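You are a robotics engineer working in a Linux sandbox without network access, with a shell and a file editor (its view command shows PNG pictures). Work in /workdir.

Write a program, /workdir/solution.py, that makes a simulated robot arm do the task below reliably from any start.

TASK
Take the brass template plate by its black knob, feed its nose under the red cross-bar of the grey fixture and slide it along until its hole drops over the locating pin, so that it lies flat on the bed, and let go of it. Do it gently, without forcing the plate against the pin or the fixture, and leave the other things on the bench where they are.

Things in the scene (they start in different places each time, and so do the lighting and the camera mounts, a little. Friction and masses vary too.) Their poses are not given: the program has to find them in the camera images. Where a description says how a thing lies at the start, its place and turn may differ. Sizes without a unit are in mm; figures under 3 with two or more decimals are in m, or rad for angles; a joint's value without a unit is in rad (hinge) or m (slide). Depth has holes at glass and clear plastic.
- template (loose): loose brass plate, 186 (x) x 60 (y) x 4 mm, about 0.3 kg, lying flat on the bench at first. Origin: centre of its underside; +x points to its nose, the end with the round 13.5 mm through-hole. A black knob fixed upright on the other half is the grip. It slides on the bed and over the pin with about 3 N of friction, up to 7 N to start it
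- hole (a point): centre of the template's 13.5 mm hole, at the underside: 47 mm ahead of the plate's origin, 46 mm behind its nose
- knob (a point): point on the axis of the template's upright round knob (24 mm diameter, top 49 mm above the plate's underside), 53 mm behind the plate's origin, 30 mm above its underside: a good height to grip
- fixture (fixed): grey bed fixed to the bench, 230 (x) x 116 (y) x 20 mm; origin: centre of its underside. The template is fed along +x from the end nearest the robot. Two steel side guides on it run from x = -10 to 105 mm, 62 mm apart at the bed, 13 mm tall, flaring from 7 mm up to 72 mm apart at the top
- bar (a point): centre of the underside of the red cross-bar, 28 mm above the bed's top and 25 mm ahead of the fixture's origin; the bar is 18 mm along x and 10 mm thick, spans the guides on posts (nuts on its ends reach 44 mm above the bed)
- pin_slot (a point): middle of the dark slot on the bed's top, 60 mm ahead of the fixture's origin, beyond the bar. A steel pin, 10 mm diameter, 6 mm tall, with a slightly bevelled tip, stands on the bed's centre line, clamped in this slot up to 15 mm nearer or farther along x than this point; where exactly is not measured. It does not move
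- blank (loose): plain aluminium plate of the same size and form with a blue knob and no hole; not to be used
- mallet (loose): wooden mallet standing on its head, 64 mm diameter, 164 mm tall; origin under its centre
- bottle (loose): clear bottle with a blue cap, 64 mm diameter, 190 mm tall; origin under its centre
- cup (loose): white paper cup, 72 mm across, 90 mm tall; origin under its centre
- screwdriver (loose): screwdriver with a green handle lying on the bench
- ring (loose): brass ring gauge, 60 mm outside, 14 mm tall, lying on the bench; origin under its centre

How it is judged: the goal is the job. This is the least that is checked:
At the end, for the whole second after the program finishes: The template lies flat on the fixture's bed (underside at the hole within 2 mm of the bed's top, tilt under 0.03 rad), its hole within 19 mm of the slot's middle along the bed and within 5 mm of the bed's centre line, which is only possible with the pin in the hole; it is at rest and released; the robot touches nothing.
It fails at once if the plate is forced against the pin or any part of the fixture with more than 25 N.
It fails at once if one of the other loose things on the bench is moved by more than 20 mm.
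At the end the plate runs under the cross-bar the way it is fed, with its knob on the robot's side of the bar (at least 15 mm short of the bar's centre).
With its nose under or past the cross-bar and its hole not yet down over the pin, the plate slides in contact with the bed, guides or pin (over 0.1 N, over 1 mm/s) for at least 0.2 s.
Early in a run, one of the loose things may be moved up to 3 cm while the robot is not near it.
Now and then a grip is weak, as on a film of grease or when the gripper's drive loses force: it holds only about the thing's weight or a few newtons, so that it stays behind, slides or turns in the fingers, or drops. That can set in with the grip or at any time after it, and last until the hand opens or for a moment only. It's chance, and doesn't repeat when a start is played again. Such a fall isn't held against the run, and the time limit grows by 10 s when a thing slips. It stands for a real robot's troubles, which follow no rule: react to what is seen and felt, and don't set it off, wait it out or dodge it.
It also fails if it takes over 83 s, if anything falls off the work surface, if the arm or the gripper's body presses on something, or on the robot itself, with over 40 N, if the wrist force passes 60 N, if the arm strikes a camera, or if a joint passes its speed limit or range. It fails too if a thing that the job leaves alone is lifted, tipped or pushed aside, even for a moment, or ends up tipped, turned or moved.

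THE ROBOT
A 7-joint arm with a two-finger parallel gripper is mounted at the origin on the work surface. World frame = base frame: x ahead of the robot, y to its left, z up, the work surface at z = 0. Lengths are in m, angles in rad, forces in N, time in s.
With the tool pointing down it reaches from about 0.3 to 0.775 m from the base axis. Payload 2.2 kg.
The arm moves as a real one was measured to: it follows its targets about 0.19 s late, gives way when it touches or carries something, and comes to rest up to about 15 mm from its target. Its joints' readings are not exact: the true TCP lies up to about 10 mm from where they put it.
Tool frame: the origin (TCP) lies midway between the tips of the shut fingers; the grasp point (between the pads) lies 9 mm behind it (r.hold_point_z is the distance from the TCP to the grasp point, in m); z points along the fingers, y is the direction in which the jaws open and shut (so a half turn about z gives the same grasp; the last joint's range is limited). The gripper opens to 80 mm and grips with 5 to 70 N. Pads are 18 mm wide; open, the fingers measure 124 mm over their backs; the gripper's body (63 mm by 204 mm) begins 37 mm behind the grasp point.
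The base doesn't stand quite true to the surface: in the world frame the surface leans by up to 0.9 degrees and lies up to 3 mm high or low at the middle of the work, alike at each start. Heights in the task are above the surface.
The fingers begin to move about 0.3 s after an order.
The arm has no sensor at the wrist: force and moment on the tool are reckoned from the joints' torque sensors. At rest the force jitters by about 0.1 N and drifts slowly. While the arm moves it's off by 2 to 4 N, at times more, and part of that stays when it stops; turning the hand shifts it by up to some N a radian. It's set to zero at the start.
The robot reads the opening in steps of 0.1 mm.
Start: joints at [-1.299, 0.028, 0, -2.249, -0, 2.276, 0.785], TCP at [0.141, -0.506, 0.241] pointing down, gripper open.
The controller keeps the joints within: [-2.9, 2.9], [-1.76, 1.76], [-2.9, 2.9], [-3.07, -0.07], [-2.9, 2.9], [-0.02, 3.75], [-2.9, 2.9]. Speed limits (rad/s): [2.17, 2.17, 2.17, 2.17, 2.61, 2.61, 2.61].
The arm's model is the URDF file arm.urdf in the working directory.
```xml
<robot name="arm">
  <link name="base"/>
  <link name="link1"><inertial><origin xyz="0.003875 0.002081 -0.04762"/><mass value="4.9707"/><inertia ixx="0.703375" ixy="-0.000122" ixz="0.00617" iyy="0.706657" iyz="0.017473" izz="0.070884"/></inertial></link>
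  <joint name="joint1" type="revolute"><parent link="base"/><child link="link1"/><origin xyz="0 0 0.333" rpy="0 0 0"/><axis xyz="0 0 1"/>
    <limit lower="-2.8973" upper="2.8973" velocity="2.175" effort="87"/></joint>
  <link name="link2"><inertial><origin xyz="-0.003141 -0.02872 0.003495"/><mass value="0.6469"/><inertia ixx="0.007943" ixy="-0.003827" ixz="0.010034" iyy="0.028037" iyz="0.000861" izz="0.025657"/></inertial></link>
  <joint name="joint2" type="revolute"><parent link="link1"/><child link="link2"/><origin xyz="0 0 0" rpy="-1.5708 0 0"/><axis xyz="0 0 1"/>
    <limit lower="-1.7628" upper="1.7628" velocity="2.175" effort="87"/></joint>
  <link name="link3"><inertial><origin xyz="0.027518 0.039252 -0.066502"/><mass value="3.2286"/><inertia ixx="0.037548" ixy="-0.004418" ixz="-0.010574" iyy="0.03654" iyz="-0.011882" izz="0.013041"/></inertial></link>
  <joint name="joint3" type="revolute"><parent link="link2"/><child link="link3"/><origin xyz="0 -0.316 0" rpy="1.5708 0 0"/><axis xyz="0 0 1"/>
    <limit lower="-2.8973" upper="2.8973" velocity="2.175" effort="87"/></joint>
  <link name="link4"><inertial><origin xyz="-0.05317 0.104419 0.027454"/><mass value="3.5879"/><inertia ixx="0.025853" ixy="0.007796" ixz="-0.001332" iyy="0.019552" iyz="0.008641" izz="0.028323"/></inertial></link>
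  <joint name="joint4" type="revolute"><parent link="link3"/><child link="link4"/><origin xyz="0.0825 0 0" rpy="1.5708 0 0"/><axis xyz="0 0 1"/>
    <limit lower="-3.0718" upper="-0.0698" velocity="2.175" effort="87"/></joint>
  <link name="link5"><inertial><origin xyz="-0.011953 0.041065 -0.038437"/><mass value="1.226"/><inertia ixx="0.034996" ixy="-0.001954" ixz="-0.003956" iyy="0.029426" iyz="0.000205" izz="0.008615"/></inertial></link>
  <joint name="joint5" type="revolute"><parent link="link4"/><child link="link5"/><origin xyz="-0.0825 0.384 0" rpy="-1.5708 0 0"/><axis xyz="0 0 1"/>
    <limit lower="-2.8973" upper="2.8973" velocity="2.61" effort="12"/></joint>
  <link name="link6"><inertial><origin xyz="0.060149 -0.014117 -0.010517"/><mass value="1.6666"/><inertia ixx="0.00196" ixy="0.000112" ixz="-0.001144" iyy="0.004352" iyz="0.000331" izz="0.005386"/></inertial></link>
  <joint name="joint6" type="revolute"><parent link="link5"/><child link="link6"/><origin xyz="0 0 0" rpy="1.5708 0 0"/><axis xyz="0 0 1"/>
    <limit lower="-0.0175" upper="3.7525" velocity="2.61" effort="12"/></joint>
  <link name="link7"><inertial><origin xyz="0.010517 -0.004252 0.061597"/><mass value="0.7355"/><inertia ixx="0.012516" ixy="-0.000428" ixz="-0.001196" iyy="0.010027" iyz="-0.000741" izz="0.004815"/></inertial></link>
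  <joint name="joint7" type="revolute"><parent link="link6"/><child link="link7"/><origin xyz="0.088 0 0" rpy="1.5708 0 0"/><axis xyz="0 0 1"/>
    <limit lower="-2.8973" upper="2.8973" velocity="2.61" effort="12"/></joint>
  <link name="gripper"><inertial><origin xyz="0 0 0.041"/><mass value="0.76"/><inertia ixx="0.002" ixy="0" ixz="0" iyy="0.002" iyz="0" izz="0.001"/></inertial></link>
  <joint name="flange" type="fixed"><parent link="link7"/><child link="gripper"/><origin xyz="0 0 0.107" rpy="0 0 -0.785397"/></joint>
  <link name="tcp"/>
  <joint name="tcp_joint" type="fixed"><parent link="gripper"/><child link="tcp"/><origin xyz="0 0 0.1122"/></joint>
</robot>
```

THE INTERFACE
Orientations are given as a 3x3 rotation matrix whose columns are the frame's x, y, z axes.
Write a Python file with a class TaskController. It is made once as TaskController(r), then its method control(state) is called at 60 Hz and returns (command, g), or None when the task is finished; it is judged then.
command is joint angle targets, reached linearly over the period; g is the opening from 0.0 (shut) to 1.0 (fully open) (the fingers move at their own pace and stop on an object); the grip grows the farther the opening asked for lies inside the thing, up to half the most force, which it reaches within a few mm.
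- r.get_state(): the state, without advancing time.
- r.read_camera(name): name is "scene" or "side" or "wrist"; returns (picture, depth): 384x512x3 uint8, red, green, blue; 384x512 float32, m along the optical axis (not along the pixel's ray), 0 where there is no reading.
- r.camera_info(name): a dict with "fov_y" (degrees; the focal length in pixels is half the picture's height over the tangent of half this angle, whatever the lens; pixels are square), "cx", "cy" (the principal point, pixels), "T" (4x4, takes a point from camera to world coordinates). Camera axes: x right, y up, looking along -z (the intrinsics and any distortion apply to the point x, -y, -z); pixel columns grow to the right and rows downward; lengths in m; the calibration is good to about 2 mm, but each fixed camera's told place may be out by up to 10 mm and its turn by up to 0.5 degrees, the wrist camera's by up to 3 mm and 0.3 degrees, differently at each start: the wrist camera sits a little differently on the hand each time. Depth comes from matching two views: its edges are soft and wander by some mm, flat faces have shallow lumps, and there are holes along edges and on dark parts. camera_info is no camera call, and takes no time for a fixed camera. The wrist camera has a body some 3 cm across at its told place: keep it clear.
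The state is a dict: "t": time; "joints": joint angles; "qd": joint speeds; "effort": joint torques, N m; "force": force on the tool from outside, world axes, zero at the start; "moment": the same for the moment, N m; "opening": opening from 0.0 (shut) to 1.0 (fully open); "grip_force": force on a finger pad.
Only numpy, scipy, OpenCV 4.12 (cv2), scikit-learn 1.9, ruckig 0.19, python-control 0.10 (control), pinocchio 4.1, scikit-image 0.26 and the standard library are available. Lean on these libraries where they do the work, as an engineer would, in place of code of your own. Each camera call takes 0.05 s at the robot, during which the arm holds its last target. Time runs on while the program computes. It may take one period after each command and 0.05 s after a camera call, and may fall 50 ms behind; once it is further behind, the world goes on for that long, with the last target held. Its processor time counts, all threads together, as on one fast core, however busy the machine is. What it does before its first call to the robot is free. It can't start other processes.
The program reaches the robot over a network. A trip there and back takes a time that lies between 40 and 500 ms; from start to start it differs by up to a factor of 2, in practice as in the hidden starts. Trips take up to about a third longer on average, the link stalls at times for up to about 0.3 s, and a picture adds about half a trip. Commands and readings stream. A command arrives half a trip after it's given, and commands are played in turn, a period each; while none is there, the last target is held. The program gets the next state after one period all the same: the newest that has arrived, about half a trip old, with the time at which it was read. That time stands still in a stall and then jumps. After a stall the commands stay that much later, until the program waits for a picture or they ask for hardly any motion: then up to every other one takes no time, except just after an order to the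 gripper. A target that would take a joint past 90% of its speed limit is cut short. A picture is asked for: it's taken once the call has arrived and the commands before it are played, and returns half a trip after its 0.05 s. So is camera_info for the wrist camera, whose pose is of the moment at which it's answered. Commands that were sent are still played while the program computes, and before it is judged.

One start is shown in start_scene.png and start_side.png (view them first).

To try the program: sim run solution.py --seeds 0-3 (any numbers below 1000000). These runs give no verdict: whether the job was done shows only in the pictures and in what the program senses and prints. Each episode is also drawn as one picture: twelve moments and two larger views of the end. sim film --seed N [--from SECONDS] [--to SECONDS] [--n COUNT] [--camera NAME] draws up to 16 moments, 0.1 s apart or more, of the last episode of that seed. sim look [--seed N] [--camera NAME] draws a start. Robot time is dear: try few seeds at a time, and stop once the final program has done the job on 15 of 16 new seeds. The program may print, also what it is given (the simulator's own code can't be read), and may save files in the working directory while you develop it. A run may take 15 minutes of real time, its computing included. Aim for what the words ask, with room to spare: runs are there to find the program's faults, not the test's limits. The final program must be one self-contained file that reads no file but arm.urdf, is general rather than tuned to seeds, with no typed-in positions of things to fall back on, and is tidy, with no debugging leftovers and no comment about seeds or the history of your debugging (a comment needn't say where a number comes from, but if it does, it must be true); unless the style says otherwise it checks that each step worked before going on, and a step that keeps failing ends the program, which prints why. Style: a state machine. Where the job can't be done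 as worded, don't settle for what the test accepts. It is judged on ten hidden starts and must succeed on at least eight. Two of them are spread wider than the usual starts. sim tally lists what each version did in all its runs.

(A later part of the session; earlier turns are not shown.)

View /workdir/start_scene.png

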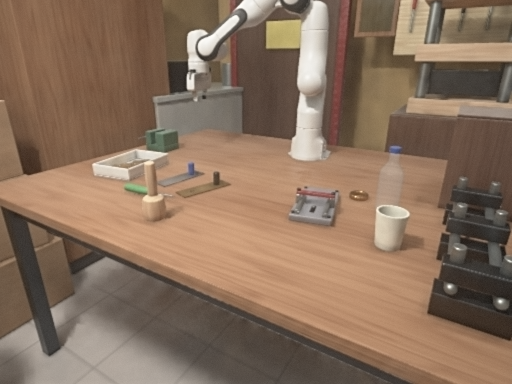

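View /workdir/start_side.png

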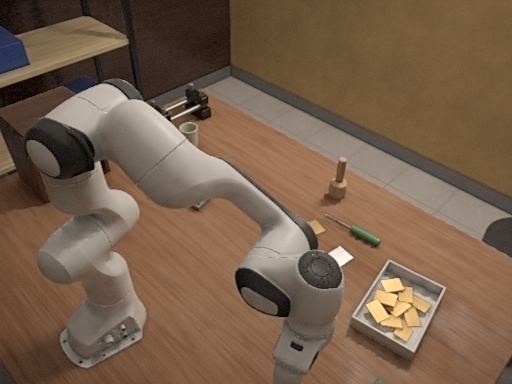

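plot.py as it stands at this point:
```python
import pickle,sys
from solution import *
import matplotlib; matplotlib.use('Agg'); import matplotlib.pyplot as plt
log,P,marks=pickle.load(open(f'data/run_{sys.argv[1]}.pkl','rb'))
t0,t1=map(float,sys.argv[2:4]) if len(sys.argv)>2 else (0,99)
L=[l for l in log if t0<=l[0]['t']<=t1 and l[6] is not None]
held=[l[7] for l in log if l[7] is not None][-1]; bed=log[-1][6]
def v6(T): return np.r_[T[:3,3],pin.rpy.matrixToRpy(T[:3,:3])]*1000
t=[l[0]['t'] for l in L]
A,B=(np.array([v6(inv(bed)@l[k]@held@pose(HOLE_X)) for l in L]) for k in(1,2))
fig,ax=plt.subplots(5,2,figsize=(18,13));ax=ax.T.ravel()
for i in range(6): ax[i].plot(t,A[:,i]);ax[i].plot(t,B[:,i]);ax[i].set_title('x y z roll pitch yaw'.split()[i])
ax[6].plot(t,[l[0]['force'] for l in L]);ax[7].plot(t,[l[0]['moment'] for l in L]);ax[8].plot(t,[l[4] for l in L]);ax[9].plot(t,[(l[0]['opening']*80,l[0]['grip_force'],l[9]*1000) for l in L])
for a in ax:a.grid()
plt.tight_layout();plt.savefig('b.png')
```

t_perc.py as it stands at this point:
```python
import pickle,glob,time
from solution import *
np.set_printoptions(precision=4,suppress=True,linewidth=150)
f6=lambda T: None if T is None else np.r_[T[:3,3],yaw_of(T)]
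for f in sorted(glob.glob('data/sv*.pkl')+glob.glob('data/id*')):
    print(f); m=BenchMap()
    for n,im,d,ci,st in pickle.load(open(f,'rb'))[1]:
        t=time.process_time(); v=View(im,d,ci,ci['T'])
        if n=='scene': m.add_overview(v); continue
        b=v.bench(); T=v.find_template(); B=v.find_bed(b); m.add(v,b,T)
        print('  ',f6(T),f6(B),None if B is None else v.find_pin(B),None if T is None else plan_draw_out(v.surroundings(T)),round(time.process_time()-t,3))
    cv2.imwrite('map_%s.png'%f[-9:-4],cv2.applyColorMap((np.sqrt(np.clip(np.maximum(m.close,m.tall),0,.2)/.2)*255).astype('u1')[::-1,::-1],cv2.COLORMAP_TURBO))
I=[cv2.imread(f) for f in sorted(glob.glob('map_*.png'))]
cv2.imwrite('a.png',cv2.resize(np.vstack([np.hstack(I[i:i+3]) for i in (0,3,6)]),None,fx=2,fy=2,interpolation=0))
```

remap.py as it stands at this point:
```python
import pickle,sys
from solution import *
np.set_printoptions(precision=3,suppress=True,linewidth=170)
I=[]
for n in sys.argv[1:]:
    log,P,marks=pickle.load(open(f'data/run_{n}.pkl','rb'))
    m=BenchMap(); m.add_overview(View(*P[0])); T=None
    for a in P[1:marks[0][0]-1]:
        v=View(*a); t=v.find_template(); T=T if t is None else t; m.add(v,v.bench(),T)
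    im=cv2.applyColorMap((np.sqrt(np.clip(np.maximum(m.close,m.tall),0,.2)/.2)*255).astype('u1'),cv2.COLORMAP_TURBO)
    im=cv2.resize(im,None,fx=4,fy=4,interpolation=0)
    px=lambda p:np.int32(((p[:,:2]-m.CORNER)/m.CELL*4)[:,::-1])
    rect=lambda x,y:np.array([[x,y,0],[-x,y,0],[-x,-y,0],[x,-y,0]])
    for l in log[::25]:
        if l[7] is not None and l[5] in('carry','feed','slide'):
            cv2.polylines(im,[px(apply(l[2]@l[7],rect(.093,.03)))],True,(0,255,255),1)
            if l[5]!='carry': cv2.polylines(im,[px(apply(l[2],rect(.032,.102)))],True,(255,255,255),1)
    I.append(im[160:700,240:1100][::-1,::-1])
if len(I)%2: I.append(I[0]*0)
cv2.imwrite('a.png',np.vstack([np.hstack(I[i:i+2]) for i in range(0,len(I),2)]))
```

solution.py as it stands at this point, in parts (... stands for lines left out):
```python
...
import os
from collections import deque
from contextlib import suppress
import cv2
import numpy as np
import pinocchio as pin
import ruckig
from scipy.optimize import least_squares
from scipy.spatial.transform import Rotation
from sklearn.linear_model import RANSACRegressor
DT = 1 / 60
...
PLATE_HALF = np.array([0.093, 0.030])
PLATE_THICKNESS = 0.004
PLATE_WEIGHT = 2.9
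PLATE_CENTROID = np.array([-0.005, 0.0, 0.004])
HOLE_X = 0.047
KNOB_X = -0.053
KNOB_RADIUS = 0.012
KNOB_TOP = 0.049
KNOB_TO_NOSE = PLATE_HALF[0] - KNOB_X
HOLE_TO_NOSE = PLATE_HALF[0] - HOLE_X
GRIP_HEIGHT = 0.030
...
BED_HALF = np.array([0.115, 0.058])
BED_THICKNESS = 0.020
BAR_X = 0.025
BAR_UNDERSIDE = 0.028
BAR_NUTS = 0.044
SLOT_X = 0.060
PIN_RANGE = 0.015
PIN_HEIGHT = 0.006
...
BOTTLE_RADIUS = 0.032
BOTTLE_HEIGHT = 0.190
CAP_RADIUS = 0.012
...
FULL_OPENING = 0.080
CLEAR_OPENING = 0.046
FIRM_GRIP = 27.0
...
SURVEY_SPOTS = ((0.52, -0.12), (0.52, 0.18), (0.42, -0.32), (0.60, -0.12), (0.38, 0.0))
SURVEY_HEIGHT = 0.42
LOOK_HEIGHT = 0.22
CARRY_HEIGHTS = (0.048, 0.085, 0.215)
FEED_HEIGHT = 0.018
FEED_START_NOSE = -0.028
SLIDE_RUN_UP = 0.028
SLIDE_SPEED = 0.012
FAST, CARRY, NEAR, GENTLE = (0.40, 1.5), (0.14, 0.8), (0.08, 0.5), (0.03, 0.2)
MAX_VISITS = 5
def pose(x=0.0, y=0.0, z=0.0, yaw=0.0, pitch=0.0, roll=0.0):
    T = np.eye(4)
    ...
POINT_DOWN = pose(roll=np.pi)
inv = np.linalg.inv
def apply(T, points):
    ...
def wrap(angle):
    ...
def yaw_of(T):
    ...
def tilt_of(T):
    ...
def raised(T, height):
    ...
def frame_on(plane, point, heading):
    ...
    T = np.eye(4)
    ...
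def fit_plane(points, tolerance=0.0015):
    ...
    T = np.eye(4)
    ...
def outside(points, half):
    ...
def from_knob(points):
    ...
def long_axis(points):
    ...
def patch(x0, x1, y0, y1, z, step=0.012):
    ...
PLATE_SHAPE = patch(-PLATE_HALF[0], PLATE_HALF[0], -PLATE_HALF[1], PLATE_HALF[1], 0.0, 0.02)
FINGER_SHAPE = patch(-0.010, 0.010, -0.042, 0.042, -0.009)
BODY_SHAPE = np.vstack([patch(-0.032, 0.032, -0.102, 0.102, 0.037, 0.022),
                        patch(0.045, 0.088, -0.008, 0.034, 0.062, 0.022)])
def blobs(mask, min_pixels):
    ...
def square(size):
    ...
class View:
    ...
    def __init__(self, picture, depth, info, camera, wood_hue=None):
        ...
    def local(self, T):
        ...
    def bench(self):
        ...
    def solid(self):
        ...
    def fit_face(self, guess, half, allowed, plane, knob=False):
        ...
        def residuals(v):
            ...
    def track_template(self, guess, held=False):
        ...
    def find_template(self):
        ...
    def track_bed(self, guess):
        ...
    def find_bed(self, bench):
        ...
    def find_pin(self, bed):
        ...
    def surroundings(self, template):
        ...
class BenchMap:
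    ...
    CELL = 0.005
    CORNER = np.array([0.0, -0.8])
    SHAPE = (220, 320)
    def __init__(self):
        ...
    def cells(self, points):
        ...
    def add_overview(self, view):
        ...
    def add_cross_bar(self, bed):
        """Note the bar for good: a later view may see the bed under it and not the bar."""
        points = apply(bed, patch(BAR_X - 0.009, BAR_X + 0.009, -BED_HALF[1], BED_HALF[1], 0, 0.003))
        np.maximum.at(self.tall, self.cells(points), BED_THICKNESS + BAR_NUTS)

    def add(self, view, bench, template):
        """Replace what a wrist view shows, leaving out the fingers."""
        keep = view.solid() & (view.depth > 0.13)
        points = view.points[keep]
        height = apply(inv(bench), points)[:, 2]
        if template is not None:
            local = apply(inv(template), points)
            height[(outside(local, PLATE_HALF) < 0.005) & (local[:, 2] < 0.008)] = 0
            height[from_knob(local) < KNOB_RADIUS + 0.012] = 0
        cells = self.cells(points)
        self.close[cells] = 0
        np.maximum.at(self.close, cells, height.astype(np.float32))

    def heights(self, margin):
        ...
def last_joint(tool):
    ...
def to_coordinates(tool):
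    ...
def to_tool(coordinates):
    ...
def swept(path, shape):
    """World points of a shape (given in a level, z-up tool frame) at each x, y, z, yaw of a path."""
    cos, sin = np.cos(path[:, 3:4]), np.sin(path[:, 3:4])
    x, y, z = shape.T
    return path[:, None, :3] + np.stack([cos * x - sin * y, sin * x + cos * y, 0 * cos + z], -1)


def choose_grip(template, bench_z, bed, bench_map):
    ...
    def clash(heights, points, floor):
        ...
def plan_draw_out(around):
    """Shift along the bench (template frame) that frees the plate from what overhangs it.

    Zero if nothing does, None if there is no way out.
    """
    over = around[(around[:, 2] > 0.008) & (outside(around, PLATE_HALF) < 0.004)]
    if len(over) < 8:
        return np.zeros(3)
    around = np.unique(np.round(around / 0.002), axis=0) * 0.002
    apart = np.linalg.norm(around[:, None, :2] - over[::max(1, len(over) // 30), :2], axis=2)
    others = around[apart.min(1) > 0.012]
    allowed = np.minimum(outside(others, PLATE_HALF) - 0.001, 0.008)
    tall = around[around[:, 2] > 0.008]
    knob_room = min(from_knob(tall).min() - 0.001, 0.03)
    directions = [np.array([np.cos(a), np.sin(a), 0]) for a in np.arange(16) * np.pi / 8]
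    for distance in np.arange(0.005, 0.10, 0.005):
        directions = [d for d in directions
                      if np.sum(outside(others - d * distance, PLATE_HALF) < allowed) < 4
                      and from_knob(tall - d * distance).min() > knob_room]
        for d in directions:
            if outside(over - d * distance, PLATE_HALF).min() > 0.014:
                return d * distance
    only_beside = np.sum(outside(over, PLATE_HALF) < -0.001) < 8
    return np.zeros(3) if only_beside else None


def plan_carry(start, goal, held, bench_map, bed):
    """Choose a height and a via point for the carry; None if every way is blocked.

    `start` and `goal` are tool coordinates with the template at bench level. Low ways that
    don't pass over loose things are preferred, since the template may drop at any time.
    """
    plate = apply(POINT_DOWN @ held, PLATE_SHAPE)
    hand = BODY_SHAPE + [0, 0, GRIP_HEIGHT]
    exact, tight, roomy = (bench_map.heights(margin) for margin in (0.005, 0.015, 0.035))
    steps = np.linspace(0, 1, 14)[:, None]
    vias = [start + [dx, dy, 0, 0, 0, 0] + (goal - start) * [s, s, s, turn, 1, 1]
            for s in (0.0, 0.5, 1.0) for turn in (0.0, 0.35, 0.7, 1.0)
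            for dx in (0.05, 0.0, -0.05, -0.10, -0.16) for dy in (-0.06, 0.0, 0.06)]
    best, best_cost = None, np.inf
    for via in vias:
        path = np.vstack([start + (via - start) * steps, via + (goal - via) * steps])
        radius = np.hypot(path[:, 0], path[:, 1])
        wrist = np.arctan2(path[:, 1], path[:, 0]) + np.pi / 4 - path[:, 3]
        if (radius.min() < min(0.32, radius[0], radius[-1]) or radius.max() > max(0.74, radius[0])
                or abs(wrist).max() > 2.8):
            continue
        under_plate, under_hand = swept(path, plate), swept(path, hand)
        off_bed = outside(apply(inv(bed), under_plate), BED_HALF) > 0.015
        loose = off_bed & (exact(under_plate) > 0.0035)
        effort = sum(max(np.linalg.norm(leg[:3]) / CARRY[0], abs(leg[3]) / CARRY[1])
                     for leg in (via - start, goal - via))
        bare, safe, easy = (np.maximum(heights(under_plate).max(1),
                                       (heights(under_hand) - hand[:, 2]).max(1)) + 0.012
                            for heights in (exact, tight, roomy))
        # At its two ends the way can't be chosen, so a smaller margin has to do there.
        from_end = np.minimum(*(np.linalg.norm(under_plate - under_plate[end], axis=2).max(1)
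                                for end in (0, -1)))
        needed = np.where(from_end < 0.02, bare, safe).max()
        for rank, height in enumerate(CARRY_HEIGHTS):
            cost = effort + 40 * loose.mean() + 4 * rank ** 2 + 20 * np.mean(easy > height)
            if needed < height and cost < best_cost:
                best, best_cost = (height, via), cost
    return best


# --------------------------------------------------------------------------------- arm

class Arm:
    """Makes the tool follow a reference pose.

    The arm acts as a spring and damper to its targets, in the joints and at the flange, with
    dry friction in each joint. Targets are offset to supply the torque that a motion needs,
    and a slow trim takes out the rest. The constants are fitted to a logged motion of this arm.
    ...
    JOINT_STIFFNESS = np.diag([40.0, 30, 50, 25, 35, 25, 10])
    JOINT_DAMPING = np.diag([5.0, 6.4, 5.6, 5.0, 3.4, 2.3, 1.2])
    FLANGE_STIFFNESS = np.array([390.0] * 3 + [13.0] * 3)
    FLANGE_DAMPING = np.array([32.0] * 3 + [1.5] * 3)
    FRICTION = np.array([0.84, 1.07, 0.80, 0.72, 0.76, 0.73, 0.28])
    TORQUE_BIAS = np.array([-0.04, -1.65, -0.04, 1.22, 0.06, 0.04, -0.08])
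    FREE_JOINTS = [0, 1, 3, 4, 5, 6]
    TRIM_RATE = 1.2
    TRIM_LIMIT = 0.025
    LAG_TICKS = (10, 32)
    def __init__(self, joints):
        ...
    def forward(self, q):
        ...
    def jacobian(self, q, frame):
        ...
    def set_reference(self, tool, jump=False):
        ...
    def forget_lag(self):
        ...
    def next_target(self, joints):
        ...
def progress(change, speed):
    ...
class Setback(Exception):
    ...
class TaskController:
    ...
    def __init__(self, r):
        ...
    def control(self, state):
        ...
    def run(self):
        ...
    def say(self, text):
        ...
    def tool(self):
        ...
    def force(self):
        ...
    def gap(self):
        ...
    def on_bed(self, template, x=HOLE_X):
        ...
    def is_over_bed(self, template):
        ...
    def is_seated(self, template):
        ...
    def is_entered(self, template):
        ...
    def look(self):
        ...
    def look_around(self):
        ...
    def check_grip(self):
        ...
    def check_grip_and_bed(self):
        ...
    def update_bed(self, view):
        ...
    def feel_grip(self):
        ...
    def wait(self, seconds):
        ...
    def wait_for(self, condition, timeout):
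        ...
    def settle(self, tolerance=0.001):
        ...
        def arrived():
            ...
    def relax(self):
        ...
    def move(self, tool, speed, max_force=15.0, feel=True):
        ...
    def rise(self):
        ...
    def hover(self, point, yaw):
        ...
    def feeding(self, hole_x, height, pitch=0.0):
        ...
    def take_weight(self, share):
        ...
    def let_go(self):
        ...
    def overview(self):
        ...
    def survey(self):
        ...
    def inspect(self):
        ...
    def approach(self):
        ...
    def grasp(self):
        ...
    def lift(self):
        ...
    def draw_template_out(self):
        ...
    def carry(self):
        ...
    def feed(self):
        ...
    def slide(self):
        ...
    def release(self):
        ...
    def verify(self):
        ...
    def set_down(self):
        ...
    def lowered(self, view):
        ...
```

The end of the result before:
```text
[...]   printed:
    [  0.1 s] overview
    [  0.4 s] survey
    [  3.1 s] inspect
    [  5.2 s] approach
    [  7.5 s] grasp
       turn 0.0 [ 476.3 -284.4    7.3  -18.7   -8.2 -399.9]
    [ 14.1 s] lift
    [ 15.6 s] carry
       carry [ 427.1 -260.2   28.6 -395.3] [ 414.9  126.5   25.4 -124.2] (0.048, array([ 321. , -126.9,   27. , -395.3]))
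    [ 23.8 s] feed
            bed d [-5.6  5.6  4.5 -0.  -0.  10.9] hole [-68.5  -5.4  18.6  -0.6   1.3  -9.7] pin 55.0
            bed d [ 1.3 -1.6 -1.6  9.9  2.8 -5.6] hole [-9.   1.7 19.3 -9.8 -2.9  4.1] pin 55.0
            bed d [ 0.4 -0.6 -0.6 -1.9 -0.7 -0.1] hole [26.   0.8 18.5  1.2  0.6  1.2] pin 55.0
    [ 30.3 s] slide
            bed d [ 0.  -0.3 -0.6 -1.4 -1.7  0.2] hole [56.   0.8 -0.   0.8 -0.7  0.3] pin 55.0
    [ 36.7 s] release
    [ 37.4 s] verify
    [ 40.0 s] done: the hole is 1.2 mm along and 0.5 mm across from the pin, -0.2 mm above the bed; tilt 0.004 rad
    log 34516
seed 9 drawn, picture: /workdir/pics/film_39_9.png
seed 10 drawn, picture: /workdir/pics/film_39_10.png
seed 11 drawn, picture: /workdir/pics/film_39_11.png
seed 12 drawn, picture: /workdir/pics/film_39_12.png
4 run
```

```bash
cd /workdir; python - <<'EOF'
import pickle,cv2,numpy as np
R=[]
for n in (84284,13423):
    P=pickle.load(open(f'data/run_{n}.pkl','rb'))[1]
    R.append(np.hstack([P[1][0],P[3][0],P[-1][0],cv2.absdiff(P[1][0],P[-1][0])*2]))
    if n==84284: R.append(np.hstack([P[i][0] for i in(4,5,6,7)]))
cv2.imwrite('a.png',np.vstack(R)[...,::-1])
EOF
python plot.py 84284 16 21; sed -n '/^class TaskController/,$p' solution.py
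```

View /workdir/a.png

```text
class TaskController:
    """Each state is a generator that yields once per period and returns the next state.

    overview -> survey -> inspect -> approach -> grasp -> lift -> carry -> feed -> slide
    -> release -> verify
    A Setback in any of them leads to set_down, and from there back to approach.
    """

    def __init__(self, r):
        self.r = r
        self.state = r.get_state()
        self.arm = Arm(self.state["joints"])
        self.wrist_info = r.camera_info("wrist")
        self.hand_eye = inv(self.tool()) @ self.wrist_info["T"]
        self.opening = FULL_OPENING
        self.forces = deque([np.zeros(3)], maxlen=5)
        self.grip_forces = deque([0.0], maxlen=4)
        self.map = BenchMap()
        self.wood_hue = None      # the bench's hue in the first wrist picture
        self.bed = None           # bed frame
        self.pin_x = None         # the pin's place along the bed
        self.template = None      # the template's pose when last seen
        self.bench_z = 0.0        # the bench's height at the template
        self.draw_out = None      # shift that frees the template from anything overhanging it
        self.gripped = None       # the template in the tool frame, as gripped
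        self.held = None          # the same as last measured; None while the hand is empty
        self.machine = self.run()

    def control(self, state):
        self.state = state
        self.forces.append(np.array(state["force"]))
        self.grip_forces.append(state["grip_force"])
        if next(self.machine, "finished") == "finished":
            return None
        return self.arm.next_target(state["joints"]), self.opening / FULL_OPENING

    def run(self):
        visits, state = {}, self.overview
        while state is not None:
            name = state.__name__
            visits[name] = visits.get(name, 0) + 1
            if visits[name] > MAX_VISITS and state != self.set_down:
                self.say(f"giving up: '{name}' was tried {MAX_VISITS} times")
                if self.held is not None:
                    yield from self.set_down()
                return
            self.say(name)
            try:
                state = yield from state()
            except Setback as setback:
                self.say(f"{name} failed: {setback}")
                state = self.set_down

    def say(self, text):
        print(f"[{self.state['t']:5.1f} s] {text}")

    # ----- sensing

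    def tool(self):
        return self.arm.forward(self.state["joints"])

    def force(self):
        return np.mean(self.forces, axis=0)

    def gap(self):
        return self.state["opening"] * FULL_OPENING

    def on_bed(self, template, x=HOLE_X):
        """Pose, in the bed frame, of the point at `x` on the template's centre line."""
        return inv(self.bed) @ template @ pose(x)

    def is_over_bed(self, template):
        return outside(self.on_bed(template, 0)[:3, 3], BED_HALF) < 0.02

    def is_seated(self, template):
        hole = self.on_bed(template)
        return (abs(hole[2, 3]) < 0.0016 and tilt_of(hole) < 0.02 and abs(hole[1, 3]) < 0.004
                and abs(hole[0, 3] - self.pin_x) < 0.007 and abs(yaw_of(hole)) < 0.1)

    def is_entered(self, template):
        """Whether the nose is between the guides or under the bar."""
        nose = self.on_bed(template, PLATE_HALF[0])
        return (-0.012 < nose[0, 3] < 0.18 and abs(nose[1, 3]) < 0.04 and abs(yaw_of(nose)) < 0.6
                and nose[2, 3] < BAR_UNDERSIDE
                and self.on_bed(template, KNOB_X)[0, 3] < BAR_X)

    def look(self):
        yield from self.wait(0.2)
        picture, depth = self.r.read_camera("wrist")
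        self.state = self.r.get_state()
        self.arm.forget_lag()
        view = View(picture, depth, self.wrist_info, self.tool() @ self.hand_eye, self.wood_hue)
        self.wood_hue = view.wood_hue
        return view

    def look_around(self):
        """Look for the template from above, and map the things round it."""
        view = yield from self.look()
        bench, template = view.bench(), view.find_template()
        if bench is None:
            raise Setback("the bench is not in view")
        if template is not None:
            self.template = template
            self.bench_z = frame_on(bench, template[:3, 3], bench[:3, 0])[2, 3]
        self.map.add(view, bench, self.template)
        return view, bench, template

    def check_grip(self):
        """Measure the template in the hand; a Setback if it has slipped."""
        view = yield from self.look()
        self.feel_grip()
        template = view.track_template(self.tool() @ self.held, held=True)
        if template is None:
            raise Setback("the template is not where the hand should hold it")
        self.template, self.held = template, inv(self.tool()) @ template
        knob = pose(KNOB_X, 0, GRIP_HEIGHT)
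        slip = inv(self.gripped @ knob) @ self.held @ knob
        shift = np.linalg.norm(slip[:3, 3])
        if tilt_of(slip) > 0.07 or abs(yaw_of(slip)) > 0.15 or shift > 0.007:
            raise Setback(f"the template slipped by {1000 * shift:.0f} mm, tilting "
                          f"{tilt_of(slip):.2f} rad and turning {yaw_of(slip):.2f} rad")
        return view

    def check_grip_and_bed(self):
        self.update_bed((yield from self.check_grip()))

    def update_bed(self, view):
        """Measure the bed again from where the hand now is; False if the view doesn't allow it."""
        bed = view.track_bed(self.bed)
        if bed is None or tilt_of(inv(self.bed) @ bed) > 0.03:
            return False
        self.bed = bed
        return True

    def feel_grip(self):
        if self.gap() < 1.5 * KNOB_RADIUS:
            raise Setback("the knob is not between the fingers")
        if max(self.grip_forces) < FIRM_GRIP:
            raise Setback(f"the grip has fallen to {self.grip_forces[-1]:.0f} N")

    # ----- moving

    def wait(self, seconds):
        for _ in range(round(seconds / DT)):
            yield

    def wait_for(self, condition, timeout):
        for _ in range(round(timeout / DT)):
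            if condition():
                return
            yield

    def settle(self, tolerance=0.001):
        """Wait until the tool is at its reference, as far as the joints tell."""
        def arrived():
            miss = inv(self.arm.reference) @ self.tool()
            return (np.linalg.norm(miss[:3, 3]) < tolerance
                    and np.linalg.norm(pin.log3(miss[:3, :3])) < 6 * tolerance)

        yield from self.wait_for(arrived, timeout=1.2)

    def relax(self):
        """Take the reference back to where the tool is, so that it stops pushing."""
        self.arm.set_reference(self.tool(), jump=True)

    def move(self, tool, speed, max_force=15.0, feel=True):
        """Move in a straight line; a Setback if the force changes too much or the knob is lost."""
        start = to_coordinates(self.arm.reference)
        change = to_coordinates(tool) - start
        rest = self.force()
        for fraction in progress(change, speed):
            self.arm.set_reference(to_tool(start + fraction * change))
            yield
            push = np.linalg.norm(self.force() - rest)
            if push > max_force:
                self.relax()
                raise Setback(f"met {push:.0f} N on the way")
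            if feel and self.held is not None:
                self.feel_grip()

    def rise(self):
        """Go straight up to where the hand clears everything on the bench."""
        climb = LOOK_HEIGHT - self.arm.reference[2, 3]
        if climb > 0.01:
            yield from self.move(raised(self.arm.reference, climb), (0.25, 1.0), max_force=25)

    def hover(self, point, yaw):
        """Go above a point, as near to it as the reach allows, with the hand pointing down."""
        yield from self.rise()
        x, y = point[:2] * np.clip(np.hypot(*point[:2]), 0.33, 0.73) / np.hypot(*point[:2])
        tool = to_tool([x, y, LOOK_HEIGHT, yaw, 0, 0])
        excess = last_joint(tool) - np.clip(last_joint(tool), -2.72, 2.72)
        yield from self.move(to_tool([x, y, LOOK_HEIGHT, yaw + excess, 0, 0]), FAST, max_force=25)

    def feeding(self, hole_x, height, pitch=0.0):
        """Tool pose that has the template on the bed's centre line with its hole as given."""
        return self.bed @ pose(hole_x, 0, height, pitch=pitch) @ pose(-HOLE_X) @ inv(self.held)

    def take_weight(self, share):
        self.arm.load = share * PLATE_WEIGHT, apply(self.held, PLATE_CENTROID)

    def let_go(self):
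        self.opening, self.held, self.arm.load = CLEAR_OPENING, None, None
        self.arm.trimming = False
        yield from self.wait_for(lambda: abs(self.gap() - CLEAR_OPENING) < 0.004, timeout=2.5)
        self.arm.trimming = True

    # ----- states

    def overview(self):
        """Map the tall things with the scene camera while the arm is out of the way."""
        info = self.r.camera_info("scene")
        self.map.add_overview(View(*self.r.read_camera("scene"), info, info["T"]))
        yield
        return self.survey

    def survey(self):
        """Find the template and the fixture from high above the bench."""
        self.template = None
        yield from self.rise()
        for x, y in SURVEY_SPOTS:
            yield from self.move(to_tool([x, y, SURVEY_HEIGHT, 0, -0.3, 0]), FAST, max_force=25)
            view, bench, _ = yield from self.look_around()
            if self.bed is None:
                self.bed = view.find_bed(bench)
            if self.bed is not None and self.template is not None:
                return self.inspect if self.pin_x is None else self.approach
        self.say("giving up: found no " + ("fixture" if self.bed is None else
                                           "template with its knob up"))
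        return None

    def inspect(self):
        """Measure the fixture and its pin from straight above."""
        yield from self.hover(apply(self.bed, [0.03, 0, 0]), yaw_of(self.bed))
        view, bench, _ = yield from self.look_around()
        bed = view.find_bed(bench)
        pin_x = None if bed is None else view.find_pin(bed)
        if pin_x is None:
            self.bed = None
            return self.survey
        self.bed, self.pin_x = bed, pin_x
        self.map.add_cross_bar(bed)
        return self.approach

    def approach(self):
        """Look at the template and what lies round it, from above."""
        yaw = yaw_of(self.template)
        yield from self.hover(apply(self.template, [0.02, 0, 0]), yaw)
        view, bench, template = yield from self.look_around()
        if template is None:
            return self.survey
        self.draw_out = np.zeros(3)
        if self.is_over_bed(template):
            self.update_bed(view)
            if self.is_seated(template):
                return self.verify
        elif tilt_of(inv(bench) @ template) < 0.015:
            self.draw_out = plan_draw_out(view.surroundings(template))
        if self.draw_out is None:
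            self.say("giving up: something lies over the template and it can't be drawn out")
            return None
        return self.grasp

    def grasp(self):
        """Come down over the knob, measure it once more, and grip it."""
        turn = choose_grip(self.template, self.bench_z, self.bed, self.map)
        if turn is None or tilt_of(self.template) > 0.7:
            self.say("giving up: the knob lies so that the hand can't take it")
            return None
        grip = pose(KNOB_X, 0, GRIP_HEIGHT - self.r.hold_point_z, yaw=turn) @ POINT_DOWN
        above = self.template @ grip @ pose(z=-0.055)
        self.opening = FULL_OPENING
        over_knob = raised(above, LOOK_HEIGHT - 0.02 - above[2, 3])
        yield from self.move(over_knob, FAST)
        yield from self.move(above, (0.22, 1.0))
        view = yield from self.look()
        template = view.find_template()
        if template is None or np.linalg.norm((template - self.template)[:3, 3]) > 0.018:
            raise Setback("the template is no longer where it was seen")
        if self.is_over_bed(template):
            self.update_bed(view)
        self.template, self.opening = template, CLEAR_OPENING
        yield from self.move(template @ grip @ pose(z=-0.04), NEAR)
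        yield from self.settle(0.002)
        yield from self.move(template @ grip, NEAR, max_force=10)
        yield from self.settle()
        self.gripped = inv(self.tool()) @ template
        self.arm.trimming, self.opening = False, 0.0
        yield from self.wait_for(lambda: min(self.grip_forces) > FIRM_GRIP
                                 or self.gap() < KNOB_RADIUS, timeout=2.0)
        self.arm.trimming = True
        if abs(self.gap() - 2 * KNOB_RADIUS) > 0.004:
            raise Setback(f"the fingers closed to {1000 * self.gap():.0f} mm")
        # The jaws centre the knob between them.
        self.gripped[1, 3] -= apply(self.gripped, [KNOB_X, 0, GRIP_HEIGHT])[1]
        self.held = self.gripped
        return self.lift

    def lift(self):
        """Free the template, raise it a little and see that it came along."""
        if self.draw_out.any():
            yield from self.draw_template_out()
        self.take_weight(1.0)
        if self.is_entered(self.template):
            knob = self.on_bed(self.template, KNOB_X)
            level = self.bed @ pose(*knob[:2, 3], FEED_HEIGHT, yaw_of(knob)) @ pose(-KNOB_X)
            yield from self.move(level @ inv(self.held), GENTLE, max_force=12)
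            return self.feed
        yield from self.move(raised(self.arm.reference, 0.025), NEAR)
        yield from self.check_grip()
        return self.carry

    def draw_template_out(self):
        """Slide the template along the bench, out from under whatever overhangs it."""
        start, shift = self.template[:3, 3], self.template[:3, :3] @ self.draw_out
        self.say(f"drawing the template out by {1000 * np.linalg.norm(shift):.0f} mm")
        self.take_weight(0.6)
        self.arm.trimming = False
        for _ in range(3):
            missing = start + shift - self.template[:3, 3]
            if np.linalg.norm(missing[:2]) < 0.005:
                self.arm.trimming = True
                return
            yield from self.move(pose(*missing[:2]) @ self.arm.reference, GENTLE, max_force=14)
            yield from self.check_grip()
        raise Setback("the template would not slide out")

    def carry(self):
        """Take the template to the near end of the bed, checking the grip on the way."""
        hole_x = FEED_START_NOSE - HOLE_TO_NOSE
        goal = to_coordinates(self.feeding(hole_x, -BED_THICKNESS))
        start = to_coordinates(self.arm.reference)
        start[2] = self.bench_z + GRIP_HEIGHT - self.r.hold_point_z
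        start[4:] = goal[4:]
        plan = plan_carry(start, goal, self.held, self.map, self.bed)
        if plan is None:
            raise Setback("there is no free way to the fixture")
        height, via = plan
        up = np.array([0, 0, height, 0, 0, 0])
        yield from self.move(to_tool(start + up), NEAR)
        for a, b in ((start, via), (via, goal)):
            legs = int(np.ceil(max(np.linalg.norm((b - a)[:2]) / 0.2, abs(b - a)[3] / 1.4) - 0.01))
            for leg in range(1, legs + 1):
                yield from self.move(to_tool(a + (b - a) * leg / legs + up), CARRY, max_force=12)
                yield from self.check_grip()
        yield from self.move(self.feeding(hole_x, FEED_HEIGHT + 0.005), NEAR, max_force=10)
        return self.feed

    def feed(self):
        """Pass the nose under the bar and over the pin, clear of both and above the guides."""
        yield from self.settle(0.002)
        yield from self.check_grip_and_bed()
        before_pin = self.pin_x - 0.016 - HOLE_TO_NOSE
        hole_x = self.on_bed(self.template)[0, 3]
        yield from self.move(self.feeding(hole_x, FEED_HEIGHT), GENTLE, max_force=10)
        if hole_x < before_pin - 0.005:
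            yield from self.move(self.feeding(before_pin, FEED_HEIGHT), (0.04, 0.2), max_force=9)
            yield from self.check_grip_and_bed()
        yield from self.move(self.feeding(self.pin_x - SLIDE_RUN_UP, FEED_HEIGHT), GENTLE, max_force=9)
        yield from self.settle()
        yield from self.check_grip_and_bed()
        return self.slide

    def slide(self):
        """Rest the template on the pin and slide it, pressing lightly, until the hole drops."""
        x, press, pitch = self.pin_x - SLIDE_RUN_UP, -0.003, 0.015
        yield from self.move(self.feeding(x, FEED_HEIGHT - 0.003, pitch), GENTLE, max_force=10)
        yield from self.settle()
        self.arm.trimming = False
        rest = self.force()
        yield from self.move(self.feeding(x, press, pitch), (0.015, 0.2), max_force=12)
        speed, riding = 0.0, []
        while True:
            speed = min(SLIDE_SPEED, speed + 0.05 * DT)
            x += speed * DT
            self.arm.set_reference(self.feeding(x, press, pitch))
            yield
            self.feel_grip()
            hole = self.on_bed(self.tool() @ self.held)[:3, 3]
            if hole[0] < self.pin_x - 0.006 or not riding:
                riding.append(hole[2])
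            dropped = hole[0] > self.pin_x - 0.006 and hole[2] < np.median(riding[-30:]) - 0.002
            stuck = x - hole[0] > 0.022 or np.linalg.norm(self.force() - rest) > 14
            if dropped or stuck or hole[0] > self.pin_x + 0.008:
                break
        self.arm.set_reference(self.feeding(hole[0], press, pitch), jump=True)
        yield from self.move(self.feeding(hole[0], -0.004), GENTLE, max_force=18)
        yield from self.wait(0.3)
        yield from self.check_grip_and_bed()
        hole = self.on_bed(self.template)[:3, 3]
        if hole[2] > PIN_HEIGHT / 2 or abs(hole[0] - self.pin_x) > 0.008:
            raise Setback(f"the hole is {1000 * (hole[0] - self.pin_x):.0f} mm past the pin "
                          f"and {1000 * hole[2]:.0f} mm above the bed")
        return self.release

    def release(self):
        self.relax()
        yield from self.let_go()
        return self.verify

    def verify(self):
        """From above, with the hand clear: does the template lie flat with its hole on the pin?"""
        yield from self.hover(apply(self.bed, [0.0, 0, 0]), yaw_of(self.bed))
        view, _, template = yield from self.look_around()
        if template is None or not self.update_bed(view):
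            return self.survey
        if not self.is_seated(template):
            self.say("the template is not seated")
            return self.approach
        hole = self.on_bed(template)
        self.say(f"done: the hole is {1000 * (hole[0, 3] - self.pin_x):.1f} mm along and "
                 f"{1000 * hole[1, 3]:.1f} mm across from the pin, {1000 * hole[2, 3]:.1f} mm "
                 f"above the bed; tilt {tilt_of(hole):.3f} rad")
        return None

    def set_down(self):
        """After a setback: lower the template onto what is under it, and open the hand."""
        self.relax()
        self.arm.trimming = False
        if self.held is not None:
            view = yield from self.look()
            self.template = self.tool() @ self.gripped
            if self.gap() > KNOB_RADIUS:
                with suppress(Setback):
                    yield from self.move(self.lowered(view), (0.04, 0.2), max_force=8, feel=False)
        yield from self.let_go()
        return self.survey if self.template is None or self.pin_x is None else self.approach

    def lowered(self, view):
        """Tool pose that lays the template down; if it hangs nose down, about its nose."""
        knob = apply(self.template, [KNOB_X, 0, 0])
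        if self.is_over_bed(self.template):
            drop = self.on_bed(self.template, KNOB_X)[2, 3]
        else:
            drop = min(self.on_bed(self.template, KNOB_X)[2, 3] + BED_THICKNESS,
                       knob[2] - self.bench_z)
        heading = self.template[:3, 0]
        plane = fit_plane(view.points[view.brass & (np.linalg.norm(view.points - knob, axis=2) < 0.1)])
        hang = 0.0 if plane is None else np.arcsin(np.clip(plane[:3, 2] @ heading, 0, 1))
        back = KNOB_TO_NOSE * (1 - np.cos(hang)) + GRIP_HEIGHT * np.sin(hang)
        return pose(*(-back * heading[:2]), -max(drop, 0)) @ self.arm.reference
```

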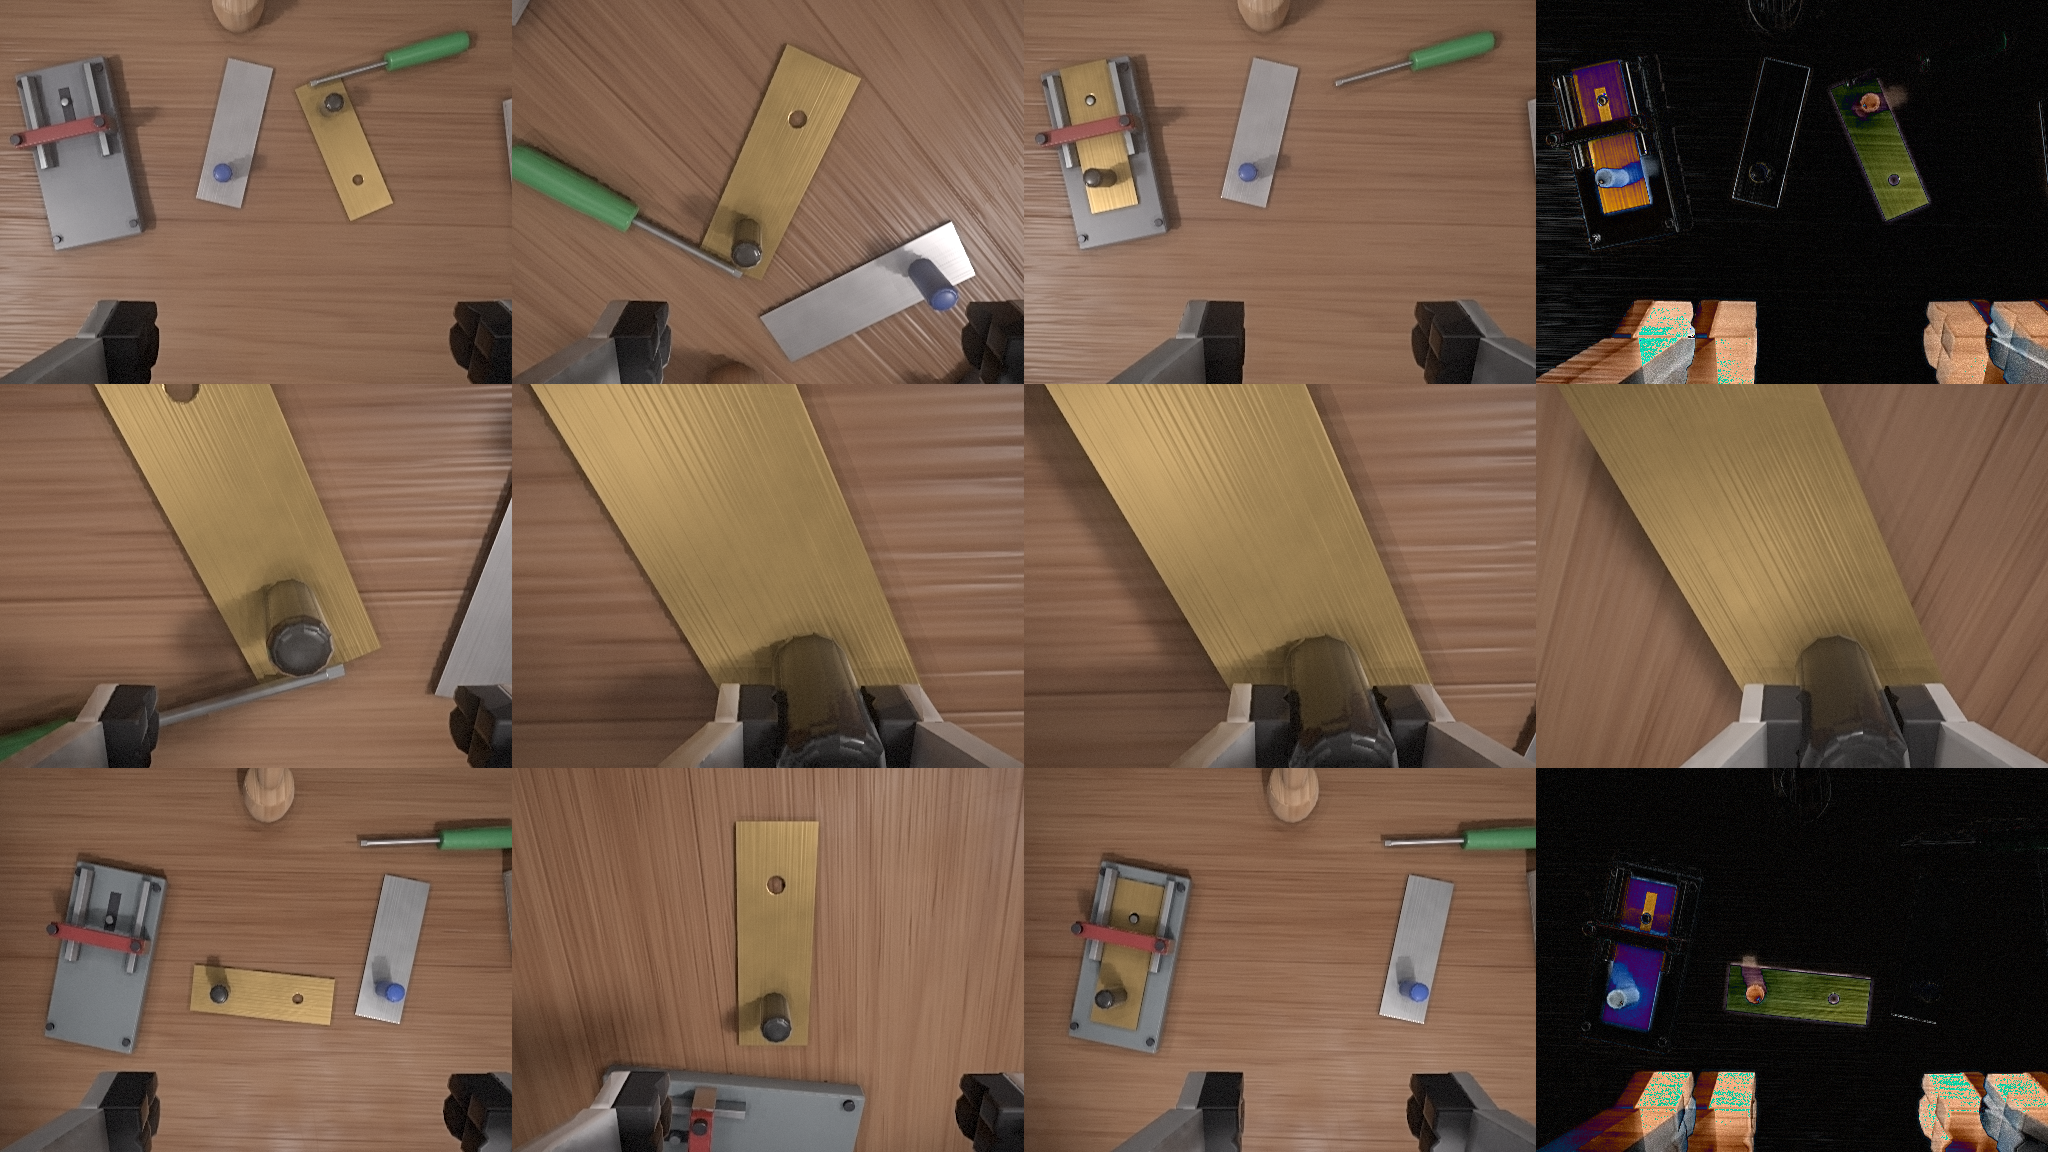

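```bash
cd /workdir; python - <<'EOF'
s=open('solution.py').read()
def rep(a,b):
    global s
    assert s.count(a)==1,(s.count(a),a); s=s.replace(a,b)
rep('''            height[(outside(local, PLATE_HALF) < 0.005) & (local[:, 2] < 0.008)] = 0
''','''            # What the template hides may reach up to its underside.
            plate = (outside(local, PLATE_HALF) < 0.005) & (abs(local[:, 2] - 0.004) < 0.004)
            height[plate] -= local[plate, 2]
''')
rep("tall = around[around[:, 2] > 0.008]","tall = around[around[:, 2] > 0.007]")
rep("and a slow trim takes out the rest. The constants are fitted to a logged motion of this arm.","and a slow trim takes out the rest.")
rep('''        for _ in range(round(timeout / DT)):
            if condition():
                return
            yield
''','''        for _ in range(round(timeout / DT)):
            if condition():
                return True
            yield
        return False
''')
rep('''    def let_go(self):
        self.opening, self.held, self.arm.load = CLEAR_OPENING, None, None
        self.arm.trimming = False
        yield from self.wait_for(lambda: abs(self.gap() - CLEAR_OPENING) < 0.004, timeout=2.5)
        self.arm.trimming = True
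''','''    def fingers_clear(self):
        return abs(self.gap() - CLEAR_OPENING) < 0.004

    def let_go(self):
        """Open the fingers; False if they don't."""
        self.opening, self.held, self.arm.load = CLEAR_OPENING, None, None
        self.arm.trimming = False
        opened = yield from self.wait_for(self.fingers_clear, timeout=3.0)
        self.arm.trimming = True
        return opened
''')
rep('''        yield from self.settle(0.002)
        yield from self.move(template @ grip, NEAR''','''        yield from self.settle(0.002)
        yield from self.wait_for(self.fingers_clear, timeout=1.5)
        yield from self.move(template @ grip, NEAR''')
rep('''        self.relax()
        yield from self.let_go()
        return self.verify''','''        """Stop pressing and open the fingers."""
        self.relax()
        if not (yield from self.let_go()):
            raise Setback("the fingers did not open")
        return self.verify''')
rep('''        yield from self.let_go()
        return self.survey if''','''        if not (yield from self.let_go()):
            self.say("giving up: the fingers don't open")
            return None
        return self.survey if''')
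rep('''        plane = fit_plane(view.points[view.brass & (np.linalg.norm(view.points - knob, axis=2) < 0.1)])
''','''        near = np.linalg.norm(view.points - knob, axis=2) < 0.1
        plane = fit_plane(view.points[view.brass & near])
''')
rep('''        yield from self.move(self.feeding(self.pin_x - SLIDE_RUN_UP, FEED_HEIGHT), GENTLE, max_force=9)
''','''        over_pin = self.pin_x - SLIDE_RUN_UP
        yield from self.move(self.feeding(over_pin, FEED_HEIGHT), GENTLE, max_force=9)
''')
rep('''        points = apply(bed, patch(BAR_X - 0.009, BAR_X + 0.009, -BED_HALF[1], BED_HALF[1], 0, 0.003))
        np.maximum.at(self.tall, self.cells(points), BED''','''        bar = patch(BAR_X - 0.009, BAR_X + 0.009, -BED_HALF[1], BED_HALF[1], 0, 0.003)
        np.maximum.at(self.tall, self.cells(apply(bed, bar)), BED''')
rep('''"""World points of a shape (given in a level, z-up tool frame) at each x, y, z, yaw of a path."""''','''"""World points of a shape (in a level, z-up tool frame) at each x, y, z, yaw of a path."""''')
open('solution.py','w').write(s)
EOF
awk 'length>100' solution.py; python -m pyflakes solution.py 2>&1|head; python t_perc.py | head -8; rm -f map_*; sim run solution.py --seeds 2000-2007
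```

```text
        # The light's tint shifts all hues, so brass and red are told by their hue beside the wood's.
data/id_66314.pkl
   [ 0.6742 -0.1489  0.0048  1.2714] [ 0.6638  0.048   0.0222 -0.1651] 0.06314512685569497 [0.0057 0.0139 0.    ] 0.23
   None None None None 0.207
data/sv_12246.pkl
   [ 0.4912 -0.1     0.0059 -1.6719] [ 0.5473  0.0755  0.0231 -0.2066] 0.04847323361731105 [0. 0. 0.] 0.38
   [ 0.4904 -0.0948  0.0061 -1.6698] [ 0.5465  0.0823  0.0235 -0.1973] 0.048077581138832357 [0. 0. 0.] 0.395
   [ 0.4893 -0.0999  0.0015 -1.6684] None None [0. 0. 0.] 0.255
data/sv_35993.pkl
seed 2000: ran (42.19 s, 0.57 s of it while the program computed)
  peaks (forces smoothed over 0.04 s; joint_speed as a share of its limit): {'wrist_N': 4.31, 'joint_speed': 0.74}
  printed:
    [  0.1 s] overview
    [  0.5 s] survey
    [  3.1 s] inspect
    [  5.3 s] approach
    [  7.6 s] grasp
    [ 14.1 s] lift
    [ 15.8 s] carry
    [ 24.0 s] feed
    [ 30.8 s] slide
    [ 37.3 s] release
    [ 38.2 s] verify
    [ 40.7 s] done: the hole is 2.3 mm along and 1.2 mm across from the pin, -0.2 mm above the bed; tilt 0.001 rad
seed 2001: ran (44.46 s, 0.65 s of it while the program computed)
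  peaks (forces smoothed over 0.04 s; joint_speed as a share of its limit): {'wrist_N': 4.37, 'joint_speed': 0.73}
  printed:
    [  0.1 s] overview
    [  0.5 s] survey
    [  5.3 s] inspect
    [  7.2 s] approach
    [  9.4 s] grasp
    [ 15.9 s] lift
    [ 17.4 s] carry
    [ 25.4 s] feed
    [ 32.7 s] slide
    [ 39.1 s] release
    [ 39.9 s] verify
    [ 42.9 s] done: the hole is 2.0 mm along and -0.3 mm across from the pin, -0.2 mm above the bed; tilt 0.003 rad
seed 2002: ran (40.78 s, 0.55 s of it while the program computed)
  peaks (forces smoothed over 0.04 s; joint_speed as a share of its limit): {'wrist_N': 4.02, 'joint_speed': 0.39}
  printed:
    [  0.1 s] overview
    [  0.3 s] survey
    [  2.9 s] inspect
    [  4.9 s] approach
    [  7.0 s] grasp
    [ 13.4 s] lift
    [ 14.8 s] carry
    [ 23.4 s] feed
    [ 29.9 s] slide
    [ 36.2 s] release
    [ 36.9 s] verify
    [ 39.3 s] done: the hole is 1.4 mm along and 1.5 mm across from the pin, -0.2 mm above the bed; tilt 0.003 rad
seed 2003: ran (42.9 s, 0.57 s of it while the program computed)
  peaks (forces smoothed over 0.04 s; joint_speed as a share of its limit): {'wrist_N': 2.98, 'joint_speed': 0.73}
  printed:
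    [  0.1 s] overview
    [  0.3 s] survey
    [  4.8 s] inspect
    [  6.5 s] approach
    [  8.7 s] grasp
    [ 15.0 s] lift
    [ 16.4 s] carry
    [ 25.4 s] feed
    [ 32.1 s] slide
    [ 38.2 s] release
    [ 39.0 s] verify
    [ 41.4 s] done: the hole is 1.9 mm along and 0.8 mm across from the pin, -0.2 mm above the bed; tilt 0.002 rad
seed 2004: ran (44.6 s, 0.51 s of it while the program computed)
  peaks (forces smoothed over 0.04 s; joint_speed as a share of its limit): {'wrist_N': 4.31, 'joint_speed': 0.74}
  printed:
    [  0.1 s] overview
    [  0.3 s] survey
    [  4.8 s] inspect
    [  6.5 s] approach
    [  9.6 s] grasp
    [ 16.0 s] lift
    [ 17.4 s] carry
    [ 27.7 s] feed
    [ 33.8 s] slide
    [ 40.1 s] release
    [ 40.8 s] verify
    [ 43.2 s] done: the hole is 1.8 mm along and -0.3 mm across from the pin, -0.2 mm above the bed; tilt 0.003 rad
seed 2005: ran (42.01 s, 0.73 s of it while the program computed)
  peaks (forces smoothed over 0.04 s; joint_speed as a share of its limit): {'wrist_N': 4.31, 'joint_speed': 0.46}
  printed:
    [  0.1 s] overview
    [  0.4 s] survey
    [  2.9 s] inspect
    [  5.0 s] approach
    [  7.3 s] grasp
    [ 13.8 s] lift
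    [ 15.2 s] carry
    [ 24.6 s] feed
    [ 30.9 s] slide
    [ 37.3 s] release
    [ 38.0 s] verify
    [ 40.5 s] done: the hole is 2.2 mm along and -0.6 mm across from the pin, -0.2 mm above the bed; tilt 0.003 rad
seed 2006: ran (41.82 s, 0.71 s of it while the program computed)
  peaks (forces smoothed over 0.04 s; joint_speed as a share of its limit): {'wrist_N': 4.08, 'joint_speed': 0.74}
  printed:
    [  0.1 s] overview
    [  0.3 s] survey
    [  4.9 s] inspect
    [  6.6 s] approach
    [  9.0 s] grasp
    [ 15.3 s] lift
    [ 17.0 s] carry
    [ 24.9 s] feed
    [ 31.0 s] slide
    [ 37.3 s] release
    [ 37.9 s] verify
    [ 40.4 s] done: the hole is 1.6 mm along and 1.3 mm across from the pin, -0.1 mm above the bed; tilt 0.005 rad
seed 2007: ran (38.99 s, 0.72 s of it while the program computed)
  peaks (forces smoothed over 0.04 s; joint_speed as a share of its limit): {'wrist_N': 3.4, 'joint_speed': 0.38}
  printed:
    [  0.1 s] overview
    [  0.3 s] survey
    [  2.9 s] inspect
    [  4.7 s] approach
    [  6.7 s] grasp
    [ 12.9 s] lift
    [ 14.5 s] carry
    [ 21.7 s] feed
    [ 28.1 s] slide
    [ 34.4 s] release
    [ 35.1 s] verify
    [ 37.5 s] done: the hole is 2.0 mm along and 0.7 mm across from the pin, -0.2 mm above the bed; tilt 0.002 rad
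seed 2000 drawn, picture: /workdir/pics/film_47_2000.png
seed 2001 drawn, picture: /workdir/pics/film_47_2001.png
seed 2002 drawn, picture: /workdir/pics/film_47_2002.png
seed 2003 drawn, picture: /workdir/pics/film_47_2003.png
seed 2004 drawn, picture: /workdir/pics/film_47_2004.png
seed 2005 drawn, picture: /workdir/pics/film_47_2005.png
seed 2006 drawn, picture: /workdir/pics/film_47_2006.png
seed 2007 drawn, picture: /workdir/pics/film_47_2007.png
8 run
```

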